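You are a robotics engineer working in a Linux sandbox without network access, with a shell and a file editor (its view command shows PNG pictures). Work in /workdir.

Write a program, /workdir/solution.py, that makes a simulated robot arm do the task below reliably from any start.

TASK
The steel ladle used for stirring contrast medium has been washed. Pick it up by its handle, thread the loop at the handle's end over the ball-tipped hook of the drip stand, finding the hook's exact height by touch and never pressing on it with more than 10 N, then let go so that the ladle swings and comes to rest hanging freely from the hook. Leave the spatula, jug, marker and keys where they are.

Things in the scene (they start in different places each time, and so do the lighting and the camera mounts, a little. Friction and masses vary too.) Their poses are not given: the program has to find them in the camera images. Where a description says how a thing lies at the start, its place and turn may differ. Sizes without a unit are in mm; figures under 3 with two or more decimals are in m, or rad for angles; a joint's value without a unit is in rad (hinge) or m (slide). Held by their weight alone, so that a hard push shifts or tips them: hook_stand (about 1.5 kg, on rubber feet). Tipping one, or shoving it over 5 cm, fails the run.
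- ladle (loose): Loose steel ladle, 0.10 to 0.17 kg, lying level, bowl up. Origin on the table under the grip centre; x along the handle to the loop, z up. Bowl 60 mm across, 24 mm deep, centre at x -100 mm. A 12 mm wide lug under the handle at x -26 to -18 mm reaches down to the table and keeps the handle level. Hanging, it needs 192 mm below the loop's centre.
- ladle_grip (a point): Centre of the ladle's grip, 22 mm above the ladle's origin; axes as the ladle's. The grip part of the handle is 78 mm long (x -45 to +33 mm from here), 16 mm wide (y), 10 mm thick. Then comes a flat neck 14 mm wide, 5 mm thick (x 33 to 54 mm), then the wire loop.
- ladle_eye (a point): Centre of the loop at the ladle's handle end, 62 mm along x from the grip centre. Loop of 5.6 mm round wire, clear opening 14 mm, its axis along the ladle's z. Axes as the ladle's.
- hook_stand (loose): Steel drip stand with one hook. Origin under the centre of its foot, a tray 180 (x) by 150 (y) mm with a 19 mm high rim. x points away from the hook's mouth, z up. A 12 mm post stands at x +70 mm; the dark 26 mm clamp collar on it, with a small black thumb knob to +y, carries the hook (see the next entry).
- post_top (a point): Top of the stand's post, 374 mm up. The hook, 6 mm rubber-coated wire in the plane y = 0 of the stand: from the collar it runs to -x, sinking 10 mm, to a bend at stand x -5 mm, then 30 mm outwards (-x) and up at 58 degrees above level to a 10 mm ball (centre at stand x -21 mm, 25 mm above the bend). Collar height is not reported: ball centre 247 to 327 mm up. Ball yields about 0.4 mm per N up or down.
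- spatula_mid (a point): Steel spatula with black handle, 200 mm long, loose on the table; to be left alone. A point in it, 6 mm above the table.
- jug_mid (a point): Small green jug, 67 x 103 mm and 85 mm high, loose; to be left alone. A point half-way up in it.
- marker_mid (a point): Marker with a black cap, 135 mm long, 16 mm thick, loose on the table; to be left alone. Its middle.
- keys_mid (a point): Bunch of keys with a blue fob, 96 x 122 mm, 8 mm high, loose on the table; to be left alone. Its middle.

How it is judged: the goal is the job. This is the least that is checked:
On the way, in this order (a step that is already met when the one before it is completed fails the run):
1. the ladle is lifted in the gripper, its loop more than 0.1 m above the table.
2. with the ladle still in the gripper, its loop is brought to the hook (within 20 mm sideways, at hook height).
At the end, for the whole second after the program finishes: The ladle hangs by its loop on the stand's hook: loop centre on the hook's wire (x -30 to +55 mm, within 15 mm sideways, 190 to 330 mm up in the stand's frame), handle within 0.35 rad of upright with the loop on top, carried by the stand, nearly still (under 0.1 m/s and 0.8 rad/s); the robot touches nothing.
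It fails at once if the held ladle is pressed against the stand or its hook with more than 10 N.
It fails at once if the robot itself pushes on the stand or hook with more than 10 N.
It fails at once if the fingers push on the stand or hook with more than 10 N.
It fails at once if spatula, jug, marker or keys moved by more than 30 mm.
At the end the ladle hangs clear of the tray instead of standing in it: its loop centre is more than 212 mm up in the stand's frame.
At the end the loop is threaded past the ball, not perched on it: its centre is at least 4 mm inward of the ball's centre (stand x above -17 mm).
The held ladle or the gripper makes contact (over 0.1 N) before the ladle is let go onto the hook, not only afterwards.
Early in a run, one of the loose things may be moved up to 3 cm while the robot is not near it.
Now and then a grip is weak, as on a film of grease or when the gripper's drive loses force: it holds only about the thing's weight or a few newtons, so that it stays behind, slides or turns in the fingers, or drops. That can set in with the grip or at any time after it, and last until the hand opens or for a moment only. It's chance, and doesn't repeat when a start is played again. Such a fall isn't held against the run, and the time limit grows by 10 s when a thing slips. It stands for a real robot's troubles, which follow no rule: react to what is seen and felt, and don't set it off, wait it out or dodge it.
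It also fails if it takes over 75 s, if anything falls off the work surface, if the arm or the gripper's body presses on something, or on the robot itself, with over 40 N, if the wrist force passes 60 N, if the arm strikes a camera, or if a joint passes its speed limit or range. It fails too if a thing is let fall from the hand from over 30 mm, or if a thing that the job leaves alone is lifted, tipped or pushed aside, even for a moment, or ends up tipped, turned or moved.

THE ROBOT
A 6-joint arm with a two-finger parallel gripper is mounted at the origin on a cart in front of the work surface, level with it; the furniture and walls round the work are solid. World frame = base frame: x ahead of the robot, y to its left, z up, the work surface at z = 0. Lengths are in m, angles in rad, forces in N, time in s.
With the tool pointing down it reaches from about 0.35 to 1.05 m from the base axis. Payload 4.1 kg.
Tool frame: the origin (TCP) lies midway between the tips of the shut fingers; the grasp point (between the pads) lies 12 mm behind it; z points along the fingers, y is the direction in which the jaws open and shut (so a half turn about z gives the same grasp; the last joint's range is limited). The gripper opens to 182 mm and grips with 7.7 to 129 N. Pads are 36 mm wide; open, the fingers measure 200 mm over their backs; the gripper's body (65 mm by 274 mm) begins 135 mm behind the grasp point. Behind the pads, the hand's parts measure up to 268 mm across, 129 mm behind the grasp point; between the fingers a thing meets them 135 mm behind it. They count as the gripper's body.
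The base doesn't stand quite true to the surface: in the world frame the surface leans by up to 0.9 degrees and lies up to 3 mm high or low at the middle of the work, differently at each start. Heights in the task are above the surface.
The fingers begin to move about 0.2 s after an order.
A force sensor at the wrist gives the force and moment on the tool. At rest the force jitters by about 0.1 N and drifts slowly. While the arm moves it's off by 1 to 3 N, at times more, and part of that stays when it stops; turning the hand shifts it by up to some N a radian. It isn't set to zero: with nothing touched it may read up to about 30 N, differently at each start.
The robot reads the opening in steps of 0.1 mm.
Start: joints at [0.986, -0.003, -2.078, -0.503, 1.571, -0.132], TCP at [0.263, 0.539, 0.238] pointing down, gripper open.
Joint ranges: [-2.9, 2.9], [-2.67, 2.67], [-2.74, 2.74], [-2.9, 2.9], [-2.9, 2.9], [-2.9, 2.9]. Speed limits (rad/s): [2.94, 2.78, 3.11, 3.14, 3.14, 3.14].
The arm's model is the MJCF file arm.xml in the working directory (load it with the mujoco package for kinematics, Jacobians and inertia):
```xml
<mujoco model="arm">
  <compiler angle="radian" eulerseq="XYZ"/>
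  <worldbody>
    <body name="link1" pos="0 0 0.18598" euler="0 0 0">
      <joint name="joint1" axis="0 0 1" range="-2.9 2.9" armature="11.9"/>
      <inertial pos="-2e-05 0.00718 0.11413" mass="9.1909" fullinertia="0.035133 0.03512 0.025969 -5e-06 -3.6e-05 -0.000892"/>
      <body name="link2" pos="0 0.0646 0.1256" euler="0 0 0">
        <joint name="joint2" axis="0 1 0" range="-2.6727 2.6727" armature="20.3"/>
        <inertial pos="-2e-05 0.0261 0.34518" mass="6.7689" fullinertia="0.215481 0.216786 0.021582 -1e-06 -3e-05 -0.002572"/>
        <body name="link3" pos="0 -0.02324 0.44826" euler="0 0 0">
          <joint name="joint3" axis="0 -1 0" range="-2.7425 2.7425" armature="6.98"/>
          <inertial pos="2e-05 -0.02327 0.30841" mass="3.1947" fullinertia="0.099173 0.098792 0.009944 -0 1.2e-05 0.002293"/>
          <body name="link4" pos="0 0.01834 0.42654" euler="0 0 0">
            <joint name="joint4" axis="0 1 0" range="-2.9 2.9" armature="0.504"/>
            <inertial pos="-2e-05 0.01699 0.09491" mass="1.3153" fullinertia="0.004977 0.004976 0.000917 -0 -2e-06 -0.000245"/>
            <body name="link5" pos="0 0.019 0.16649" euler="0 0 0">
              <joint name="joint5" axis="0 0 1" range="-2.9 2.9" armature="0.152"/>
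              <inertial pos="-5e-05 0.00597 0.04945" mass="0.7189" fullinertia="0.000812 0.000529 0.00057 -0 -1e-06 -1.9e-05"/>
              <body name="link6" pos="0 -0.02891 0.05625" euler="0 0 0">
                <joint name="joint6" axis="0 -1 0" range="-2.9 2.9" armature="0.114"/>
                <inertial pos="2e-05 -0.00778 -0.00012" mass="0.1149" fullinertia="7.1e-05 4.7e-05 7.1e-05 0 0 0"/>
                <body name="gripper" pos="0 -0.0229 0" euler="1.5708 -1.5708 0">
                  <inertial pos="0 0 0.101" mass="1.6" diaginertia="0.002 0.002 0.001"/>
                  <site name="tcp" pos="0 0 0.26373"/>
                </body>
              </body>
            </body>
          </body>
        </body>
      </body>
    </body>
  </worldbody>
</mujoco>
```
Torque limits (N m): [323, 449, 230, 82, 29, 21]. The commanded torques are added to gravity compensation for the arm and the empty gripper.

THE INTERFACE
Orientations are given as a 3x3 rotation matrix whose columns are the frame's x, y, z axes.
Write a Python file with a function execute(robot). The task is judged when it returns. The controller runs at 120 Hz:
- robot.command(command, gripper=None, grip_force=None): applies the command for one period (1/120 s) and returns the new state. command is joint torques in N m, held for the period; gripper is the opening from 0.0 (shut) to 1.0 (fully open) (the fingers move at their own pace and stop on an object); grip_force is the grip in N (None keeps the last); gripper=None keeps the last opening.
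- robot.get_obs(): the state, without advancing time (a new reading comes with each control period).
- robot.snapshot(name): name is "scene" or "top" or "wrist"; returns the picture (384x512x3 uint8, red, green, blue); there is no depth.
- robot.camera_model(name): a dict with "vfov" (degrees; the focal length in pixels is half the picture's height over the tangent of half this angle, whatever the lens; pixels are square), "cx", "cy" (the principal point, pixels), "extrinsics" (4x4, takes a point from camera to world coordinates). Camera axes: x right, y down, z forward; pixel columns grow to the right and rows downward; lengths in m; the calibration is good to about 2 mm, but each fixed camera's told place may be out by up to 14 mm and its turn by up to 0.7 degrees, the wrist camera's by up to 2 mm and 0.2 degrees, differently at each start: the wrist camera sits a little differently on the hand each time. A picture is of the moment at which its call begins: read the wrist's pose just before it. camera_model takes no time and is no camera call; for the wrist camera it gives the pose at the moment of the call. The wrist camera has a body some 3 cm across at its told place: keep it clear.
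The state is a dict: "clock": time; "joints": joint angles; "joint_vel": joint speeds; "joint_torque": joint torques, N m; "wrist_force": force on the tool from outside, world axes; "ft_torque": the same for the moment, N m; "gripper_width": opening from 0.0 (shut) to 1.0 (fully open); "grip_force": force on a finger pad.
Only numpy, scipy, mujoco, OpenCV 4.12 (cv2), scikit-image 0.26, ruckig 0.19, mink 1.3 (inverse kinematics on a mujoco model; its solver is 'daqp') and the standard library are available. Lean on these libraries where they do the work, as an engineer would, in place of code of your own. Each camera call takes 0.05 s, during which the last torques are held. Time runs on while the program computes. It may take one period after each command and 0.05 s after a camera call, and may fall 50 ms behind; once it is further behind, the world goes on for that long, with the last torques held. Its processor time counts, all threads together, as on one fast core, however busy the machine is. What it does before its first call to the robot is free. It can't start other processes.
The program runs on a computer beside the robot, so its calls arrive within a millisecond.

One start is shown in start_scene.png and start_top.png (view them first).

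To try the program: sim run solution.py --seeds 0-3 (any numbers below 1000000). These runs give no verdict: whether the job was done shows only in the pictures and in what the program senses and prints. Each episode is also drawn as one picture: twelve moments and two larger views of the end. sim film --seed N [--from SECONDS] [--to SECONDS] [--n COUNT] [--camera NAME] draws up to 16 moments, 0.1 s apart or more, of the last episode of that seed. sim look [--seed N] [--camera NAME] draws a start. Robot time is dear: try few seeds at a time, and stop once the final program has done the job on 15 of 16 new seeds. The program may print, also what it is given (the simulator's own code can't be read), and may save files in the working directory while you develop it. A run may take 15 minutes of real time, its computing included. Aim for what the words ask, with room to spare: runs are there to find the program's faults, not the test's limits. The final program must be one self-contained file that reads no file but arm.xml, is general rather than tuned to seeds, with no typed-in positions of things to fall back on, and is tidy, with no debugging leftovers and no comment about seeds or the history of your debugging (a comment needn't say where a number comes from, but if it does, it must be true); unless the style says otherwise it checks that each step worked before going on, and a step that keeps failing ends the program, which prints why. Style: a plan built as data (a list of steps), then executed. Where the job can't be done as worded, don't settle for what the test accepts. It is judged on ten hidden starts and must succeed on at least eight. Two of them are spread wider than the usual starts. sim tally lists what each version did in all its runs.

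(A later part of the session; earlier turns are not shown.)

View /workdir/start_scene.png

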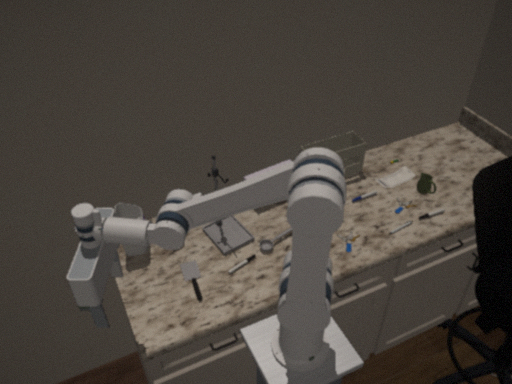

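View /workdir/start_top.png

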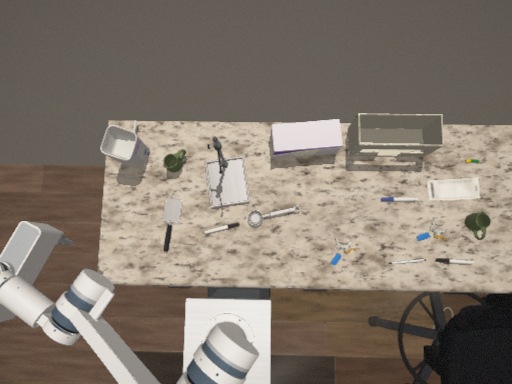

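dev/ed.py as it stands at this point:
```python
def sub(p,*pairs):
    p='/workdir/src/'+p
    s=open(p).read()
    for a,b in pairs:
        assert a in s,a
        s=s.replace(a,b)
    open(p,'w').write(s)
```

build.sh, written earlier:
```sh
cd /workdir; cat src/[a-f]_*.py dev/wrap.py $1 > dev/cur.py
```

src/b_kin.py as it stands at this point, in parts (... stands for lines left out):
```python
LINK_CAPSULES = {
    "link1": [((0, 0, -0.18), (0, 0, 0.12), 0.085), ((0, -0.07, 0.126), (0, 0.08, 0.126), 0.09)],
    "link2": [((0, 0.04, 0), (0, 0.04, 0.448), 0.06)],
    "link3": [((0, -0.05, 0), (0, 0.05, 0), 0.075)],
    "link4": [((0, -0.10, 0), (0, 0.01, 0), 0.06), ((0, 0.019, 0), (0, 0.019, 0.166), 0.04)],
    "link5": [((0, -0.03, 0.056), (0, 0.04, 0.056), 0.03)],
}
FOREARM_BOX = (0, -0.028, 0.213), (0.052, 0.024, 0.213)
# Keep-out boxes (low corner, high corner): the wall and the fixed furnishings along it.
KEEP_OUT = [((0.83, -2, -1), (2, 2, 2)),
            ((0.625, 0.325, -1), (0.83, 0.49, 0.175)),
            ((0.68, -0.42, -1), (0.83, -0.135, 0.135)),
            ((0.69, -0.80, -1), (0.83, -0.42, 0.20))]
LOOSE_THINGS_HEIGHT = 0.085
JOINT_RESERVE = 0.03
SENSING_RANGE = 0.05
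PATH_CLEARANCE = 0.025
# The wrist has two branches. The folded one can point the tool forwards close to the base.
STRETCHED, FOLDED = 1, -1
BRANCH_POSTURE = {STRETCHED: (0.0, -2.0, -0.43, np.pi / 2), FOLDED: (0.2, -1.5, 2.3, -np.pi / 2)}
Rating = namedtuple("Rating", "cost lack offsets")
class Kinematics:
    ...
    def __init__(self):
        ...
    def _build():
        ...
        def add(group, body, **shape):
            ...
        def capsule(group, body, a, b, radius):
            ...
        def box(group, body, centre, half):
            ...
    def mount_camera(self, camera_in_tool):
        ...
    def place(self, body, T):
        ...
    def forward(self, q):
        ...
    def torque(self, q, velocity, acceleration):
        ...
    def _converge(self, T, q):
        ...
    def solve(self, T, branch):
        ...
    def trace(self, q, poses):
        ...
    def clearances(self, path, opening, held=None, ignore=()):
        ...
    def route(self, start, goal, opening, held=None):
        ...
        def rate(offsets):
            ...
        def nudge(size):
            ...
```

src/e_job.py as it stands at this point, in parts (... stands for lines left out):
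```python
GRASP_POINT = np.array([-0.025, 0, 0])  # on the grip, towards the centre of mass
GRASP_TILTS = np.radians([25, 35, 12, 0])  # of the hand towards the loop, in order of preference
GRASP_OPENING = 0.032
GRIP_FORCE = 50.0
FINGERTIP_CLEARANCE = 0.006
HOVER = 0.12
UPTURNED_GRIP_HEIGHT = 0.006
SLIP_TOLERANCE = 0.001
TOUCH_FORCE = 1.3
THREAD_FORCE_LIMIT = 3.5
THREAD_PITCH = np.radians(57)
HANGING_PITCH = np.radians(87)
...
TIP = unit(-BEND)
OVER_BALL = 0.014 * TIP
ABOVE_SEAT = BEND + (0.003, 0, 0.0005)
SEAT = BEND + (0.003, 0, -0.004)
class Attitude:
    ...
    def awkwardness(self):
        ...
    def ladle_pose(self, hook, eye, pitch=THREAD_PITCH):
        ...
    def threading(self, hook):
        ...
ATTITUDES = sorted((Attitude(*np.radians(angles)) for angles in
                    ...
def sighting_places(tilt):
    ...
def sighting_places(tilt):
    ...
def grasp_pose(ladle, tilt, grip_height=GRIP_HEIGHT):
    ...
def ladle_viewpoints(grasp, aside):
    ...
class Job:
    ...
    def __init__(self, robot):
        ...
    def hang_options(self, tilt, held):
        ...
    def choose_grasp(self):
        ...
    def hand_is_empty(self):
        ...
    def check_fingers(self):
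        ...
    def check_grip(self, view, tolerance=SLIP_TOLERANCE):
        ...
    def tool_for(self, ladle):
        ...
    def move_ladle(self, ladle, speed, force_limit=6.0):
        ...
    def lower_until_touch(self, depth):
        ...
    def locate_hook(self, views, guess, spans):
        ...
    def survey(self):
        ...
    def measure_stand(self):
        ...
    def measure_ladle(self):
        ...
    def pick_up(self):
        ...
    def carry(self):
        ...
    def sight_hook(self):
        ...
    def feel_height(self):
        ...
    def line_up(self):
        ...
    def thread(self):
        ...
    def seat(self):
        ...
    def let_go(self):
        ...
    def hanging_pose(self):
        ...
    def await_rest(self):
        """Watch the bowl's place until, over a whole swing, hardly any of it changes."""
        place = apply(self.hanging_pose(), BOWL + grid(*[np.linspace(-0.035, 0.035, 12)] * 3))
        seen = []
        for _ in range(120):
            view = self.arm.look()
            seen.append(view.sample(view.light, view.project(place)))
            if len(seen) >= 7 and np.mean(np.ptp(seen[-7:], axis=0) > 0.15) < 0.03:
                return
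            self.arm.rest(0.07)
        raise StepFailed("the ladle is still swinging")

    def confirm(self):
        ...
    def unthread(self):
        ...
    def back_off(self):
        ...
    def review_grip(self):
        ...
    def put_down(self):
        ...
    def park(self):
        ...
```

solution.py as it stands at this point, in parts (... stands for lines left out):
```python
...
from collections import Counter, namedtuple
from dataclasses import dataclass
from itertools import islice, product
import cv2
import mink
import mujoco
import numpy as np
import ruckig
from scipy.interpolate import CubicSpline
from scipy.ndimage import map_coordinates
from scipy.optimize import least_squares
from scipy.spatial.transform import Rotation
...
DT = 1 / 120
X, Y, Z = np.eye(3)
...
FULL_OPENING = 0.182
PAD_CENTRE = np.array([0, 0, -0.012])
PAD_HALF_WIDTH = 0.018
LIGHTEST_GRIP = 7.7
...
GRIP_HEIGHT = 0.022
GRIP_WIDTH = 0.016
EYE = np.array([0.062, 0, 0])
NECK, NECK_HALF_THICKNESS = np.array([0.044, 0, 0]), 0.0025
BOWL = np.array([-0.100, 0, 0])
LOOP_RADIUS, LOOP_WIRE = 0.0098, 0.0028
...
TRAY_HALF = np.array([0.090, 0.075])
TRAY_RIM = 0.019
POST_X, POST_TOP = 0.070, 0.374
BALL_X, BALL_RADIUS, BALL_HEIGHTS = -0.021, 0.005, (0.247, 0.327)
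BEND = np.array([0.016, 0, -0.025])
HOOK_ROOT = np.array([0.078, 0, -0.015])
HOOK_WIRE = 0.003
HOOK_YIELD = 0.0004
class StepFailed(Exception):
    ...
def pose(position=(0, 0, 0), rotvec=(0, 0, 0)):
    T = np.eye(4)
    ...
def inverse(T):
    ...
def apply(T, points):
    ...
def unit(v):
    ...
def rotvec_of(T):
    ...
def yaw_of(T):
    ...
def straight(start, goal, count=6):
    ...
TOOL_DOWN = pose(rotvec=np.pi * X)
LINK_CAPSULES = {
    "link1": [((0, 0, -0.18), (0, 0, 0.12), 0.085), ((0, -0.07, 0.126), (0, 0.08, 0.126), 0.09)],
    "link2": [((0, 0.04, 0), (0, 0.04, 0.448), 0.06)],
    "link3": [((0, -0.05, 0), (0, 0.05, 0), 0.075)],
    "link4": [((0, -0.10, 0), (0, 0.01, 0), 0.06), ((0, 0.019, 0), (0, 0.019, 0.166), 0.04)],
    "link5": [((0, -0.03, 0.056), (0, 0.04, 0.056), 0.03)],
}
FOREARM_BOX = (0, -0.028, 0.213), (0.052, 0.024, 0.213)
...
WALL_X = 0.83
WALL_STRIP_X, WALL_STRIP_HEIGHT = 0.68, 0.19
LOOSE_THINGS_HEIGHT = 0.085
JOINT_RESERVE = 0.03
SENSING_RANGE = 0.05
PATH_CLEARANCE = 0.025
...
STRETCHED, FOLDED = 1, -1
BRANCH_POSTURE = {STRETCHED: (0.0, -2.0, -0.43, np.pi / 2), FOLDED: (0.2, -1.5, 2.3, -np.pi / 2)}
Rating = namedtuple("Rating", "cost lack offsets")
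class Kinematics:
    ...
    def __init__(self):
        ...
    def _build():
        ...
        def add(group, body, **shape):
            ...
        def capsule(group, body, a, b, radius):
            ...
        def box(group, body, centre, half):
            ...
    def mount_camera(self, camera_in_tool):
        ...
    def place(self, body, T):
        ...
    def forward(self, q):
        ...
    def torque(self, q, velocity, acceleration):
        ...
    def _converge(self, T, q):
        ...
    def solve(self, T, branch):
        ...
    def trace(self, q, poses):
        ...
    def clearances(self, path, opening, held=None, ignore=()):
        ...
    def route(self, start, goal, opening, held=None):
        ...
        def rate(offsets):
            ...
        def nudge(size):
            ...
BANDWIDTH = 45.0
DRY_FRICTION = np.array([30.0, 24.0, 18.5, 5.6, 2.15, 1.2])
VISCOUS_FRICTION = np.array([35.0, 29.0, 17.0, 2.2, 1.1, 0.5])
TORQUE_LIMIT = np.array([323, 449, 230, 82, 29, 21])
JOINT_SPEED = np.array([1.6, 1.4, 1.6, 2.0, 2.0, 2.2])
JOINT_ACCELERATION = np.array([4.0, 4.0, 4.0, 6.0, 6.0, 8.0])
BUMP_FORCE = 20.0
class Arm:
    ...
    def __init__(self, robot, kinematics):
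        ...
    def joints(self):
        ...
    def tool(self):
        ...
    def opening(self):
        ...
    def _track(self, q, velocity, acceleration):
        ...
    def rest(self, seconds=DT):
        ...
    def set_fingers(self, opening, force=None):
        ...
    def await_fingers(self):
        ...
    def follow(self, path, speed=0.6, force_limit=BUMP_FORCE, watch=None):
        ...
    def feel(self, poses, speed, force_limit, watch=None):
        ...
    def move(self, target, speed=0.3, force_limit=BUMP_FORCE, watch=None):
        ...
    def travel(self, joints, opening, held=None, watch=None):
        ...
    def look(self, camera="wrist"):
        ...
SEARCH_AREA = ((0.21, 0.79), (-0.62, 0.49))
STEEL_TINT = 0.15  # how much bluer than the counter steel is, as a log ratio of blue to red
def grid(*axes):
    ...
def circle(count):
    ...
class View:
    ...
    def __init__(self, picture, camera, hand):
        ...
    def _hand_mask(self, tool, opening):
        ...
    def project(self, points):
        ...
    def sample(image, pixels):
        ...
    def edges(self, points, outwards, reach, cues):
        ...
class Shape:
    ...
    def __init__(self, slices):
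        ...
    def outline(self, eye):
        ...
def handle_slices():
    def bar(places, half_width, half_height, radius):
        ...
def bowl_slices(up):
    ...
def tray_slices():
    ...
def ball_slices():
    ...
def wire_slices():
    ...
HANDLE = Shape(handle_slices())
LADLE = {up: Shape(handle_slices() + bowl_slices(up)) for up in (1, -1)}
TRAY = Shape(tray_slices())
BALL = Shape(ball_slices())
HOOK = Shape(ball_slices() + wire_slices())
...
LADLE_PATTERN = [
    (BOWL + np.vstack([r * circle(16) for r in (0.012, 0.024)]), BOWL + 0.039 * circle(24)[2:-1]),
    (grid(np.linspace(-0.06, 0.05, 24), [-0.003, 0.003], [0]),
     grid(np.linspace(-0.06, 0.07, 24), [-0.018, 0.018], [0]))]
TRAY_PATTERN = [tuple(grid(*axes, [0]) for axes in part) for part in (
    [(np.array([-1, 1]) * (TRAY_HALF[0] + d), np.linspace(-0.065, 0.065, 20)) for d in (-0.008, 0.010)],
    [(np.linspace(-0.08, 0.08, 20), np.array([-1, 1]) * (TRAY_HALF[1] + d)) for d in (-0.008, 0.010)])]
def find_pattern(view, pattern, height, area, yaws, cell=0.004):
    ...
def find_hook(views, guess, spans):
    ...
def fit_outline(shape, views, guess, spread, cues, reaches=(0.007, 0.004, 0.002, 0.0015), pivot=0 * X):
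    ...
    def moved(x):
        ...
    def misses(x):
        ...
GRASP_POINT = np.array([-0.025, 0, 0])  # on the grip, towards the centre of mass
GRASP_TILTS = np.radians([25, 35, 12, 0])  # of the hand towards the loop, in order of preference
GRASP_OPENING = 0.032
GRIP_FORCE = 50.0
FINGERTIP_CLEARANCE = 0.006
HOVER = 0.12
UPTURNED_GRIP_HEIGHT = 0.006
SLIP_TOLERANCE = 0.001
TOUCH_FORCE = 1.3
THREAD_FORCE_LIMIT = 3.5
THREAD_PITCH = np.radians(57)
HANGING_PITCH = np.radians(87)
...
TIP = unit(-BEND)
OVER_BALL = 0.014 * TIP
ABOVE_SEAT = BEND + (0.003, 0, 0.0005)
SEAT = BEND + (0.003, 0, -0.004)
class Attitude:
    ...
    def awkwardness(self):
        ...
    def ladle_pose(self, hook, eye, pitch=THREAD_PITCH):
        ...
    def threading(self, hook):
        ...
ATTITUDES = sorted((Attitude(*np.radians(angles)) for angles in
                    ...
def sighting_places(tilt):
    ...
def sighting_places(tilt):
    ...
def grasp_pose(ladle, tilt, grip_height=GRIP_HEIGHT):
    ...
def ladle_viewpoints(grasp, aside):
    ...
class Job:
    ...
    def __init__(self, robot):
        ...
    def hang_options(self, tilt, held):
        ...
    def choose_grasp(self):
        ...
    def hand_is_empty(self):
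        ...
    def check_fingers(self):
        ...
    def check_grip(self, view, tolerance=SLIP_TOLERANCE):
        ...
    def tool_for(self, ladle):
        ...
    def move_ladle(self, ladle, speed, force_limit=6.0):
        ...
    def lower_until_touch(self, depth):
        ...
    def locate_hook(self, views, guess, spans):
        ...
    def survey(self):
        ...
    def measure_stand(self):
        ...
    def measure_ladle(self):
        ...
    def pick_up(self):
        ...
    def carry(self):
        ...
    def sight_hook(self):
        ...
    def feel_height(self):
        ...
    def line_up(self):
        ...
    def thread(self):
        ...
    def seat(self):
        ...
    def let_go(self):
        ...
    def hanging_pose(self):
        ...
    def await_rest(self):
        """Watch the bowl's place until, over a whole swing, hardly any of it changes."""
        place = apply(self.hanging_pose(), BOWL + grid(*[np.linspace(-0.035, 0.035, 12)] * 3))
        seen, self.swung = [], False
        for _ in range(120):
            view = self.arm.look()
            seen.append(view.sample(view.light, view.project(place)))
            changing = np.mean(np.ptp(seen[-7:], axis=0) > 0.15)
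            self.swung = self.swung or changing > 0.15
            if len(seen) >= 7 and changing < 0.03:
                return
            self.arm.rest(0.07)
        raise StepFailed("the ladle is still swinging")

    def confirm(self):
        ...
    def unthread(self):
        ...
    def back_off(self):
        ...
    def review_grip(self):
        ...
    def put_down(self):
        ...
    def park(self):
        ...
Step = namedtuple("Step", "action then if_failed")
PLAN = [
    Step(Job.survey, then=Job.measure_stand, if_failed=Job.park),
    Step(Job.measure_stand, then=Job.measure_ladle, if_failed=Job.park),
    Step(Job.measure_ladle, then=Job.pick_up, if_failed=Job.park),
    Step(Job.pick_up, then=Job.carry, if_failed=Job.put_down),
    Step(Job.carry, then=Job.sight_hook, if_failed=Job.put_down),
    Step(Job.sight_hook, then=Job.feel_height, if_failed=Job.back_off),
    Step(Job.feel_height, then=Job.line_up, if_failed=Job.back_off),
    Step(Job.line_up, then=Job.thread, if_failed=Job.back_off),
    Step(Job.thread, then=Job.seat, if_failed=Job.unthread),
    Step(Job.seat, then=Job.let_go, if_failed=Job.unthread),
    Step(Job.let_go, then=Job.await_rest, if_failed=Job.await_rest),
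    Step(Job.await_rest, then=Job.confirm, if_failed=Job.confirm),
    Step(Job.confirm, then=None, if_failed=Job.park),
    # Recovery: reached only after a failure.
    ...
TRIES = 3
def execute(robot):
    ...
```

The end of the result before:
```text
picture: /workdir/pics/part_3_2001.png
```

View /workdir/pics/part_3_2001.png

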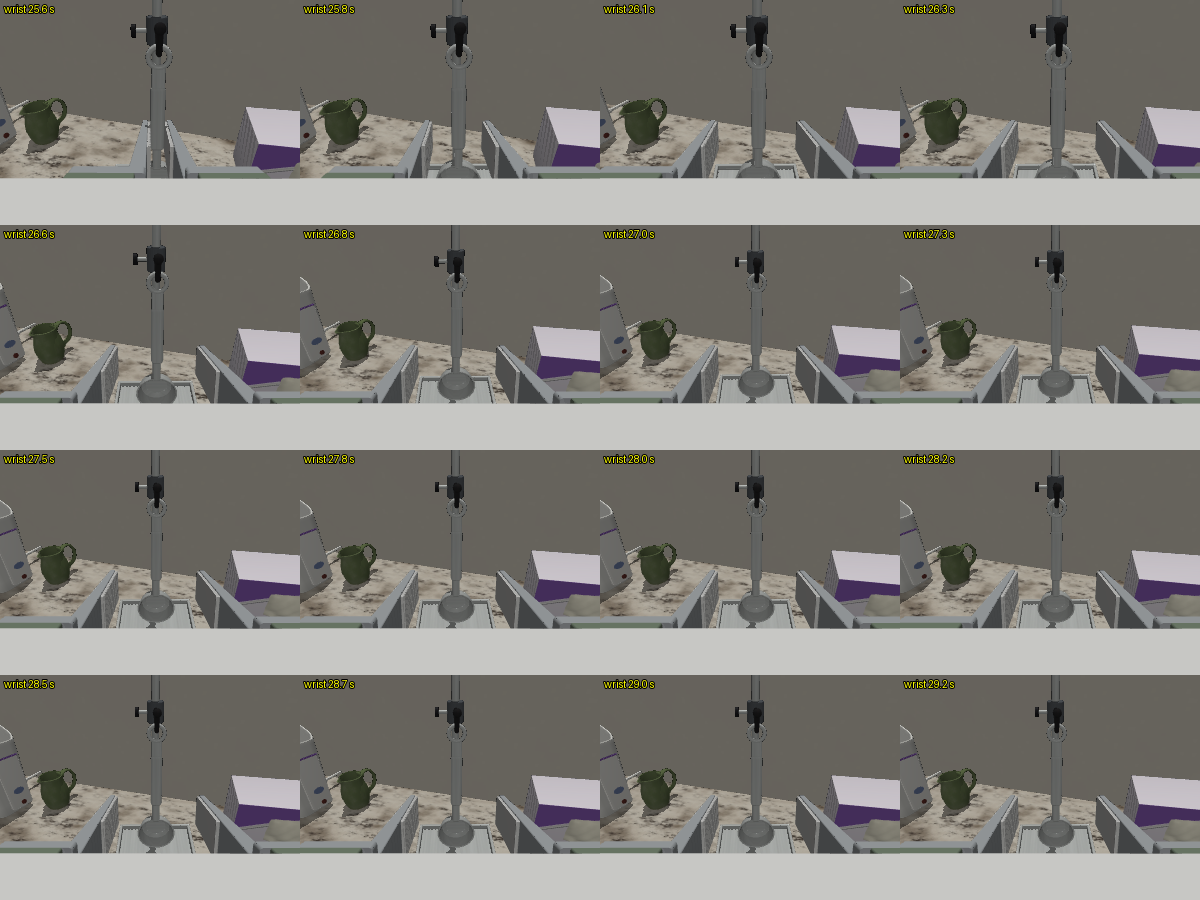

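```bash
cd /workdir; python - <<'E'
import sys;sys.path.insert(0,'/workdir/dev')
from ed import sub
sub('b_kin.py',('''            ((0.625, 0.325, -1), (0.83, 0.49, 0.175)),
''','''            ((0.627, 0.352, -1), (0.83, 0.49, 0.175)),
            ((0.643, 0.325, -1), (0.83, 0.352, 0.175)),
'''))
sub('e_job.py',('len(seen) >= 7 and np.mean(np.ptp(seen[-7:]','len(seen) >= 14 and np.mean(np.ptp(seen[-14:]'),('over a whole swing','over two whole swings'),('range(120)','range(130)'))
import glob,re
L=[l for f in sorted(glob.glob('src/[a-f]_*.py')) for l in open(f).read().split('\n') if not re.match(r' *trace\(',l)]
s=re.sub(r'\n{3,}','\n\n','\n'.join(L));L=s.split('\n');out=[];blockk=False
for i,l in enumerate(L):
    if l and not l[0].isspace() and i>1 and L[i-1]=='' and i>7:
        start=l.startswith(('def ','class ','@','# ---'))
        if (start or blockk) and not L[i-2].startswith('# ---'): out.append('')
    if l and not l[0].isspace(): blockk=l.startswith(('def ','class '))
    out.append(l)
open('solution.py','w').write('\n'.join(out).rstrip()+'\n')
E
awk 'length>120' solution.py; sed -n 96,440p solution.py; sim run solution.py --seeds 3000-3007
```

```text
# ---------------------------------------------------------------- kinematics and path planning

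# Rough outer shapes of the links: capsules (end, end, radius) and a box (centre, half sizes).
LINK_CAPSULES = {
    "link1": [((0, 0, -0.18), (0, 0, 0.12), 0.085), ((0, -0.07, 0.126), (0, 0.08, 0.126), 0.09)],
    "link2": [((0, 0.04, 0), (0, 0.04, 0.448), 0.06)],
    "link3": [((0, -0.05, 0), (0, 0.05, 0), 0.075)],
    "link4": [((0, -0.10, 0), (0, 0.01, 0), 0.06), ((0, 0.019, 0), (0, 0.019, 0.166), 0.04)],
    "link5": [((0, -0.03, 0.056), (0, 0.04, 0.056), 0.03)],
}
FOREARM_BOX = (0, -0.028, 0.213), (0.052, 0.024, 0.213)
# Keep-out boxes (low corner, high corner): the wall and the fixed furnishings along it.
KEEP_OUT = [((0.83, -2, -1), (2, 2, 2)),
            ((0.627, 0.352, -1), (0.83, 0.49, 0.175)),
            ((0.643, 0.325, -1), (0.83, 0.352, 0.175)),
            ((0.68, -0.42, -1), (0.83, -0.135, 0.135)),
            ((0.69, -0.80, -1), (0.83, -0.42, 0.20))]
LOOSE_THINGS_HEIGHT = 0.085
JOINT_RESERVE = 0.03
SENSING_RANGE = 0.05
PATH_CLEARANCE = 0.025
# The wrist has two branches. The folded one can point the tool forwards close to the base.
STRETCHED, FOLDED = 1, -1
BRANCH_POSTURE = {STRETCHED: (0.0, -2.0, -0.43, np.pi / 2), FOLDED: (0.2, -1.5, 2.3, -np.pi / 2)}

Rating = namedtuple("Rating", "cost lack offsets")


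class Kinematics:
    """The arm's model, with coarse shapes for itself, the held ladle and the surroundings."""

    def __init__(self):
        self.model = self._build()
        self.data = mujoco.MjData(self.model)
        self.configuration = mink.Configuration(self.model)
        self.task = mink.FrameTask("tcp", "site", position_cost=1.0, orientation_cost=0.3)
        self.limit = self.model.jnt_range[:, 1] - JOINT_RESERVE
        self.random = np.random.default_rng(0)

    @staticmethod
    def _build():
        spec = mujoco.MjSpec.from_file("arm.xml")
        kind = mujoco.mjtGeom
        spec.option.gravity = [0, 0, 0]
        groups = {}

        def add(group, body, **shape):
            names = groups.setdefault(group, [])
            names.append(f"{group}.{len(names)}")
            body.add_geom(name=names[-1], contype=0, conaffinity=0, mass=0, **shape)

        def capsule(group, body, a, b, radius):
            add(group, body, type=kind.mjGEOM_CAPSULE, fromto=[*a, *b], size=[radius, 0, 0])

        def box(group, body, centre, half):
            # As a mesh, because the gap reported between two box primitives is not reliable.
            corners = np.array(list(product((-1, 1), repeat=3))) * half + centre
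            mesh = spec.add_mesh(name=f"box{len(spec.meshes)}", uservert=corners.ravel())
            add(group, body, type=kind.mjGEOM_MESH, meshname=mesh.name)

        for link, capsules in LINK_CAPSULES.items():
            for shape in capsules:
                capsule(link, spec.body(link), *shape)
        box("link3", spec.body("link3"), *FOREARM_BOX)
        tool = spec.body("gripper").add_body(pos=spec.site("tcp").pos)
        box("hand", tool, (0, 0, -0.203), (0.0325, 0.137, 0.062))
        add("camera", tool, type=kind.mjGEOM_SPHERE, pos=(0, 0, -0.2), size=[0.022, 0, 0])
        add("fingers", tool, type=kind.mjGEOM_BOX, pos=(0, 0, -0.07), size=(PAD_HALF_WIDTH, 0.1, 0.07))
        ladle = spec.worldbody.add_body(name="ladle", mocap=True)
        capsule("ladle", ladle, BOWL, EYE, 0.013)
        add("ladle", ladle, type=kind.mjGEOM_SPHERE, pos=BOWL, size=[0.032, 0, 0])
        stand = spec.worldbody.add_body(name="stand", mocap=True, pos=[0, 0, -1])
        capsule("stand", stand, (POST_X, 0, 0), (POST_X, 0, POST_TOP - 0.01), 0.025)
        hook = spec.worldbody.add_body(name="hook", mocap=True, pos=[0, 0, -1])
        capsule("stand", hook, (0.005, 0, -0.012), HOOK_ROOT, 0.02)
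        for low, high in np.array(KEEP_OUT):
            box("room", spec.worldbody, (high + low) / 2, (high - low) / 2)
        box("things", spec.worldbody, (0, 0, LOOSE_THINGS_HEIGHT - 1), (2, 2, 1))
        far_end = ["hand", "camera", "fingers", "ladle"]
        pairs = [*product(["link1", "link2"], ["link4", "link5", *far_end]),
                 *product(["link3"], ["link5", *far_end]),
                 *product(["stand", "room", "things"], ["link3", "link4", "link5", *far_end])]
        for first, second in pairs:
            for a, b in product(groups[first], groups[second]):
                spec.add_pair(geomname1=a, geomname2=b, margin=SENSING_RANGE)
        return spec.compile()

    def mount_camera(self, camera_in_tool):
        self.model.geom("camera.0").pos = camera_in_tool[:3, 3]

    def place(self, body, T):
        index = self.model.body(body).mocapid[0]
        self.data.mocap_pos[index] = T[:3, 3]
        mujoco.mju_mat2Quat(self.data.mocap_quat[index], T[:3, :3].ravel())

    def forward(self, q):
        self.data.qpos[:] = q
        mujoco.mj_kinematics(self.model, self.data)
        T = np.eye(4)
        T[:3, :3] = self.data.site_xmat[0].reshape(3, 3)
        T[:3, 3] = self.data.site_xpos[0]
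        return T

    def torque(self, q, velocity, acceleration):
        """Inverse dynamics without gravity, which the robot compensates by itself."""
        self.forward(q)
        self.data.qvel[:] = velocity
        self.data.qacc[:] = acceleration
        mujoco.mj_comPos(self.model, self.data)
        mujoco.mj_comVel(self.model, self.data)
        torque = np.zeros(6)
        mujoco.mj_rne(self.model, self.data, 1, torque)
        return torque + self.model.dof_armature * acceleration

    def _converge(self, T, q):
        self.task.set_target(mink.SE3.from_matrix(T))
        for _ in range(40):
            self.configuration.update(q)
            if np.abs(self.task.compute_error(self.configuration)).max() < 2e-6:
                return q
            step = mink.solve_ik(self.configuration, [self.task], 1.0, "daqp", damping=1e-6, limits=[])
            q = q + step * min(1, 0.4 / np.abs(step).max())
        return None

    def solve(self, T, branch):
        """Joint angles for tool pose T on one branch of the wrist, or None."""
        q = np.array([np.arctan2(T[1, 3], T[0, 3]), *BRANCH_POSTURE[branch], 0])
        q[5] = yaw_of(inverse(self.forward(q)) @ T)
        q = self._converge(T, q)
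        if q is None:
            return None
        q = (q + np.pi) % (2 * np.pi) - np.pi
        return q if q[2] < 0 < q[4] * branch and (np.abs(q) < self.limit).all() else None

    def trace(self, q, poses):
        """Joint angles from q onwards through the tool poses, or None if they leave the reach."""
        path = [q]
        for T in poses:
            q = self._converge(T, q)
            if q is None or (np.abs(q) > self.limit).any():
                return None
            path.append(q)
        return np.array(path)

    def clearances(self, path, opening, held=None, ignore=()):
        """Smallest gap at each set of joint angles. held is the ladle's pose in the tool frame."""
        model, data = self.model, self.data
        model.geom("fingers.0").size[1] = min(opening / 2 + 0.025, 0.1)
        ignore = (*ignore, "ladle") if held is None else ignore
        counts = np.array([model.geom(i).name.split(".")[0] not in ignore for i in range(model.ngeom)])
        gaps = []
        for q in path:
            if held is not None:
                self.place("ladle", self.forward(q) @ held)
            data.qpos[:] = q
            mujoco.mj_kinematics(model, data)
            mujoco.mj_collision(model, data)
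            gaps.append(data.contact.dist[counts[data.contact.geom].all(axis=1)].min(initial=SENSING_RANGE))
        return np.array(gaps)

    def route(self, start, goal, opening, held=None):
        """A free, short joint path: a Bezier curve whose two inner points are found by random search.

        The tool is kept near the straight line, so that a held ladle stays low and over the table.
        """
        s = np.linspace(0, 1, 31)[:, None]
        line = start + s * (goal - start)
        bulge = np.hstack([3 * s * (1 - s) ** 2, 3 * s ** 2 * (1 - s)])
        ends = self.clearances([start, goal], opening, held).clip(min=-0.02)
        wanted = np.minimum(PATH_CLEARANCE + 0.015, np.minimum(ends[0] + 0.3 * s, ends[1] + 0.3 * (1 - s))).ravel()
        a, b = self.forward(start)[:3, 3], self.forward(goal)[:3, 3]
        chord = a + s * (b - a)
        low, high = np.minimum(a, b) - 0.04, np.maximum(a, b) + 0.04

        def rate(offsets):
            path = line + bulge @ offsets
            lack = (wanted - self.clearances(path, opening, held)).clip(0)
            lack += (np.abs(path) - self.limit).clip(0).sum(axis=1)
            cost = 30 * lack.sum() + np.linalg.norm(np.diff(path, axis=0), axis=1).sum()
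            if held is not None:
                tool = np.array([self.forward(q)[:3, 3] for q in path[::3]])
                cost += 4 * np.linalg.norm(tool - chord[::3], axis=1).max()
                cost += 15 * np.abs(tool - tool.clip(low, high)).max(axis=0).sum()
            return Rating(cost, lack.max(), offsets.tolist())

        def nudge(size):
            offsets = size * self.random.normal(size=(2, 6)) * (self.random.random(6) < 0.5)
            return offsets[[0, self.random.integers(2)]]

        if held is None and rate(np.zeros((2, 6))).lack == 0:
            return line
        results = []
        for restart in range(5):
            best = min(rate(nudge(size)) for size in np.linspace(0.2 * restart, 1.0, 50))
            for size in self.random.choice([0.05, 0.15, 0.5], 100 if held is None and not restart else 300):
                best = min(best, rate(np.array(best.offsets) + nudge(size)))
            results.append(best)
            if best.lack < 0.008:
                break
        best = min(results, key=lambda result: result.lack)
        if best.lack > 0.015:
            raise StepFailed("no free path for the arm")
        return line + bulge @ best.offsets


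# ---------------------------------------------------------------- arm control

BANDWIDTH = 45.0
DRY_FRICTION = np.array([30.0, 24.0, 18.5, 5.6, 2.15, 1.2])
VISCOUS_FRICTION = np.array([35.0, 29.0, 17.0, 2.2, 1.1, 0.5])
TORQUE_LIMIT = np.array([323, 449, 230, 82, 29, 21])
JOINT_SPEED = np.array([1.6, 1.4, 1.6, 2.0, 2.0, 2.2])
JOINT_ACCELERATION = np.array([4.0, 4.0, 4.0, 6.0, 6.0, 8.0])
BUMP_FORCE = 20.0


class Arm:
    """Follows joint paths by computed torque. Between moves the joints' dry friction holds it."""

    def __init__(self, robot, kinematics):
        self.robot, self.kinematics = robot, kinematics
        self.state = robot.get_obs()
        self.integral = np.zeros(6)
        self.touching, self.unloaded = False, np.zeros(3)

    @property
    def joints(self):
        return np.array(self.state["joints"])

    @property
    def tool(self):
        return self.kinematics.forward(self.joints)

    @property
    def opening(self):
        return self.state["gripper_width"] * FULL_OPENING

    def _track(self, q, velocity, acceleration):
        error = q - self.joints
        self.integral = (self.integral + error * DT).clip(-2e-4, 2e-4)
        wanted = (acceleration + BANDWIDTH ** 2 * (error + 8 * self.integral)
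                  + 1.7 * BANDWIDTH * (velocity - self.state["joint_vel"]))
        heading = ((velocity + 15 * error) / 0.004).clip(-1, 1)
        torque = (self.kinematics.torque(self.joints, velocity, wanted)
                  + VISCOUS_FRICTION * velocity + 0.9 * DRY_FRICTION * heading)
        self.state = self.robot.command(torque.clip(-TORQUE_LIMIT, TORQUE_LIMIT))

    def rest(self, seconds=DT):
        """Stand still; returns the mean wrist force."""
        forces = []
        for _ in range(round(seconds / DT)):
            self.state = self.robot.command(np.zeros(6))
            forces.append(self.state["wrist_force"])
        return np.mean(forces, axis=0)

    def set_fingers(self, opening, force=None):
        self.state = self.robot.command(np.zeros(6), gripper=opening / FULL_OPENING, grip_force=force)

    def await_fingers(self):
        self.rest(0.3)
        for _ in range(20):
            before = self.opening
            self.rest(0.08)
            if abs(self.opening - before) < 0.0003:
                return

    def follow(self, path, speed=0.6, force_limit=BUMP_FORCE, watch=None):
        """Run along a joint path with the tool no faster than speed.

        Stops early if watch() holds or the wrist force changes by force_limit; returns whether
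        the force stopped it. A move that begins in contact may keep or shed that load.
        """
        knots = np.r_[0, np.cumsum(np.linalg.norm(np.diff(path, axis=0), axis=1) + 1e-6)]
        spline = CubicSpline(knots / knots[-1], path)
        s = np.linspace(0, 1, 41)
        slope, bend = (np.abs(spline(s, order)).max(axis=0) + 1e-6 for order in (1, 2))
        places = np.array([self.kinematics.forward(q)[:3, 3] for q in spline(s)])
        tool_slope = 40 * np.linalg.norm(np.diff(places, axis=0), axis=1).max() + 1e-6
        timer, goal, now = ruckig.Ruckig(1, DT), ruckig.InputParameter(1), ruckig.OutputParameter(1)
        goal.target_position = [1.0]
        goal.max_velocity = [min(*JOINT_SPEED / slope, *np.sqrt(2 * JOINT_ACCELERATION / bend), speed / tool_slope)]
        goal.max_acceleration = [min(*JOINT_ACCELERATION / slope, 8 * speed / tool_slope)]
        goal.max_jerk = [12 * goal.max_acceleration[0]]
        braking = min(*1.5 * JOINT_ACCELERATION / slope, 30 * speed / tool_slope)

        force = self.rest(0.05)
        if not self.touching:
            self.unloaded = force
        change = force - self.unloaded
        force_limit = max(force_limit, np.linalg.norm(change) + 1.0)
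        self.integral[:] = 0
        self.touching, working = False, True
        while working:
            at, rate = goal.current_position[0], goal.current_velocity[0]
            working = timer.update(goal, now) == ruckig.Result.Working
            gain = (now.new_velocity[0] - rate) / DT
            self._track(spline(at), spline(at, 1) * rate, spline(at, 1) * gain + spline(at, 2) * rate ** 2)
            now.pass_to_input(goal)
            change += 0.3 * (self.state["wrist_force"] - self.unloaded - change)
            self.touching = self.touching or np.linalg.norm(change) > force_limit
            if self.touching or (watch and watch()):
                goal.control_interface = ruckig.ControlInterface.Velocity
                goal.max_acceleration, goal.max_jerk = [braking], [50 * braking]
        for tick in range(40):
            self._track(spline(now.new_position[0]), np.zeros(6), np.zeros(6))
            if tick > 8 and np.abs(self.state["joint_vel"]).max() < 0.004:
                break
        self.rest()
        return self.touching

    def feel(self, poses, speed, force_limit, watch=None):
        """follow() for a list of tool poses."""
        path = self.kinematics.trace(self.joints, poses)
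        if path is None:
            raise StepFailed("a move leaves the arm's reach")
        return self.follow(path, speed, force_limit, watch)

    def move(self, target, speed=0.3, force_limit=BUMP_FORCE, watch=None):
        """A straight move in which nothing should be touched."""
        if self.feel(straight(self.tool, target), speed, force_limit, watch):
            raise StepFailed("the hand bumped into something")

    def travel(self, joints, opening, held=None, watch=None):
        """A planned move round the obstacles."""
        path = self.kinematics.route(self.joints, joints, opening, held)
        if self.follow(path, 0.9, watch=watch):
            raise StepFailed("the arm bumped into something")

    def look(self, camera="wrist"):
        model = self.robot.camera_model(camera)
        view = View(self.robot.snapshot(camera), model, (self.tool, self.opening) if camera == "wrist" else None)
        self.state = self.robot.get_obs()
        return view


# ---------------------------------------------------------------- vision

SEARCH_AREA = ((0.21, 0.79), (-0.62, 0.49))
STEEL_TINT = 0.15  # how much bluer than the counter steel is, as a log ratio of blue to red


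def grid(*axes):
    return np.stack(np.meshgrid(*axes, indexing="ij"), axis=-1).reshape(-1, len(axes))


seed 3000: ran (39.51 s, 1.43 s of it while the program computed)
  peaks (forces smoothed over 0.04 s; joint_speed as a share of its limit): {'wrist_N': 5.34, 'joint_speed': 0.62}
  printed:
    measure_stand failed: the tray's outline does not fit
    ball felt at z = 0.2685 m, seen at 0.2692 m
    loop seated on the hook with 1.8 N
    the ladle hangs on the hook
seed 3001: ran (57.83 s, 2.53 s of it while the program computed)
  peaks (forces smoothed over 0.04 s; joint_speed as a share of its limit): {'wrist_N': 7.58, 'joint_speed': 0.63}
  printed:
    feel_height failed: the hook was not felt where it should be
    review_grip failed: the ladle has shifted in the fingers
    ball felt at z = 0.2554 m, seen at 0.2538 m
    loop seated on the hook with 1.8 N
    the ladle hangs on the hook
seed 3002: ran (38.45 s, 1.27 s of it while the program computed)
  peaks (forces smoothed over 0.04 s; joint_speed as a share of its limit): {'wrist_N': 5.44, 'joint_speed': 0.6}
  printed:
    measure_stand failed: the tray's outline does not fit
    ball felt at z = 0.2607 m, seen at 0.2607 m
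    loop seated on the hook with 1.7 N
    the ladle hangs on the hook
seed 3003: ran (34.77 s, 1.19 s of it while the program computed)
  peaks (forces smoothed over 0.04 s; joint_speed as a share of its limit): {'wrist_N': 8.55, 'joint_speed': 0.61}
  printed:
    ball felt at z = 0.2595 m, seen at 0.2581 m
    loop seated on the hook with 1.9 N
    the ladle hangs on the hook
seed 3004: ran (44.48 s, 1.38 s of it while the program computed)
  peaks (forces smoothed over 0.04 s; joint_speed as a share of its limit): {'wrist_N': 4.99, 'joint_speed': 0.62}
  printed:
    measure_stand failed: the tray's outline does not fit
    ball felt at z = 0.2703 m, seen at 0.2707 m
    loop seated on the hook with 1.7 N
    the ladle hangs on the hook
seed 3005: ran (32.79 s, 1.31 s of it while the program computed)
  peaks (forces smoothed over 0.04 s; joint_speed as a share of its limit): {'wrist_N': 4.35, 'joint_speed': 0.7}
  printed:
    ball felt at z = 0.3172 m, seen at 0.3164 m
    loop seated on the hook with 2.0 N
    the ladle hangs on the hook
seed 3006: ran (39.87 s, 1.48 s of it while the program computed)
  peaks (forces smoothed over 0.04 s; joint_speed as a share of its limit): {'wrist_N': 4.55, 'joint_speed': 0.7}
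  printed:
    measure_stand failed: the tray's outline does not fit
    ball felt at z = 0.2569 m, seen at 0.2568 m
    loop seated on the hook with 2.1 N
    the ladle hangs on the hook
seed 3007: ran (33.72 s, 1.11 s of it while the program computed)
  peaks (forces smoothed over 0.04 s; joint_speed as a share of its limit): {'wrist_N': 5.47, 'joint_speed': 0.63}
  printed:
    ball felt at z = 0.2766 m, seen at 0.2762 m
    loop seated on the hook with 2.0 N
    the ladle hangs on the hook
seed 3000 drawn, picture: /workdir/pics/film_57_3000.png
seed 3001 drawn, picture: /workdir/pics/film_57_3001.png
seed 3002 drawn, picture: /workdir/pics/film_57_3002.png
seed 3003 drawn, picture: /workdir/pics/film_57_3003.png
seed 3004 drawn, picture: /workdir/pics/film_57_3004.png
seed 3005 drawn, picture: /workdir/pics/film_57_3005.png
seed 3006 drawn, picture: /workdir/pics/film_57_3006.png
seed 3007 drawn, picture: /workdir/pics/film_57_3007.png
8 run
```

```bash
cd /workdir; cat > dev/p3.py <<'E'

def _ex(robot):
    j=Job(robot);j.survey()
    try:j.measure_stand()
    except StepFailed as e:print(e)
    K=j.kinematics
    for s in robot.shots[1:]:
        v=View(s[3],s[1],(K.forward(s[2]['joints']),.182))
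        t,_=find_pattern(v,TRAY_PATTERN,TRAY_RIM,[(c-.06,c+.06) for c in j.stand[:2,3]],yaw_of(j.stand)+np.radians(range(-15,16,3)),.003)
        T,su=fit_outline(TRAY,[v],pose(-TRAY_RIM*Z)@t,(.01,.01,.002,0,0,.1),('steel',));print('single view',s[2]['clock'],T[:3,3],yaw_of(T),su)
E
sh dev/build.sh dev/p3.py; for s in 3000 3002 3004; do sim run dev/p3.py --seeds 0 >/dev/null 2>&1 <&- & kill $! 2>/dev/null; break; done; for s in 3000 3002 3004; do sim run dev/cur.py --seeds $s | grep -E "single|fit"; done
```

```text
    the tray's outline does not fit
    single view 1.575 [ 0.5437 -0.0509 -0.0007] -0.18457849550741054 0.9375
    single view 2.4833 [ 0.5559 -0.0389 -0.0007] -0.18137072557764786 0.921875
    the tray's outline does not fit
    single view 1.4083 [ 0.5568  0.0374 -0.0006] -0.05304498182138242 0.921875
    single view 2.3083 [0.5591 0.0144 0.0005] -0.051924301447968536 0.921875
    the tray's outline does not fit
    single view 1.2917 [0.5546 0.174  0.0025] 0.0598309900033486 0.890625
    single view 2.1833 [0.5721 0.1503 0.0031] 0.05944992416694394 0.9375
```

```bash
cd /workdir; sim run solution.py --seeds 3008-3015 | grep -v drawn; python - <<'E'
import cv2,numpy as np,glob
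o=[]
for s in range(3000,3016):
    f=[x for x in sorted(glob.glob(f'pics/film_*_{s}.png'),key=lambda x:int(x.split('_')[1]))]
    f=f[0];im=cv2.imread(f)[675:];w=im[0:360,200:420].copy();t=cv2.resize(im[100:360,680:1080],(400,260))
    c=np.zeros((360,620,3),np.uint8);c[:,:220]=w;c[50:310,220:]=t;cv2.putText(c,str(s),(230,35),0,1,(0,255,255),2);o.append(c)
for k in(0,1): cv2.imwrite(f'm{k}.png',np.vstack([np.hstack(o[i:i+2]) for i in range(8*k,8*k+8,2)]))
E
```

View /workdir/m0.png

View /workdir/m1.png

```text
seed 3008: ran (30.75 s, 1.07 s of it while the program computed)
  peaks (forces smoothed over 0.04 s; joint_speed as a share of its limit): {'wrist_N': 8.51, 'joint_speed': 0.62}
  printed:
    ball felt at z = 0.2505 m, seen at 0.2533 m
    loop seated on the hook with 1.7 N
    the ladle hangs on the hook
seed 3009: ran (7.37 s, 0.82 s of it while the program computed)
  peaks (forces smoothed over 0.04 s; joint_speed as a share of its limit): {'wrist_N': 4.5, 'joint_speed': 0.5}
  printed:
    measure_ladle failed: the best match for the ladle lies where no grasp is possible
    measure_ladle failed: the best match for the ladle lies where no grasp is possible
    measure_ladle failed: the best match for the ladle lies where no grasp is possible
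    giving up: measure_ladle failed 3 times
seed 3010: ran (32.38 s, 0.95 s of it while the program computed)
  peaks (forces smoothed over 0.04 s; joint_speed as a share of its limit): {'wrist_N': 5.46, 'joint_speed': 0.62}
  printed:
    ball felt at z = 0.2847 m, seen at 0.2844 m
    loop seated on the hook with 2.0 N
    the ladle hangs on the hook
seed 3011: ran (43.29 s, 1.49 s of it while the program computed)
  peaks (forces smoothed over 0.04 s; joint_speed as a share of its limit): {'wrist_N': 5.82, 'joint_speed': 0.7}
  printed:
    pick_up failed: the fingers are 0 mm apart, not on the grip
    put_down failed: the ladle is not in the hand
    ball felt at z = 0.2901 m, seen at 0.2894 m
    loop seated on the hook with 1.9 N
    the ladle hangs on the hook
seed 3012: ran (35.76 s, 1.66 s of it while the program computed)
  peaks (forces smoothed over 0.04 s; joint_speed as a share of its limit): {'wrist_N': 4.77, 'joint_speed': 0.68}
  printed:
    ball felt at z = 0.3080 m, seen at 0.3076 m
    loop seated on the hook with 1.8 N
    the ladle hangs on the hook
seed 3013: ran (33.21 s, 1.09 s of it while the program computed)
  peaks (forces smoothed over 0.04 s; joint_speed as a share of its limit): {'wrist_N': 5.81, 'joint_speed': 0.56}
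  printed:
    ball felt at z = 0.3026 m, seen at 0.3020 m
    loop seated on the hook with 1.9 N
    the ladle hangs on the hook
seed 3014: ran (38.06 s, 1.26 s of it while the program computed)
  peaks (forces smoothed over 0.04 s; joint_speed as a share of its limit): {'wrist_N': 4.98, 'joint_speed': 0.57}
  printed:
    measure_stand failed: the tray's outline does not fit
    ball felt at z = 0.2618 m, seen at 0.2613 m
    loop seated on the hook with 2.0 N
    the ladle hangs on the hook
seed 3015: ran (34.92 s, 0.99 s of it while the program computed)
  peaks (forces smoothed over 0.04 s; joint_speed as a share of its limit): {'wrist_N': 4.71, 'joint_speed': 0.7}
  printed:
    ball felt at z = 0.2943 m, seen at 0.2935 m
    loop seated on the hook with 2.1 N
    the ladle hangs on the hook
8 run
```

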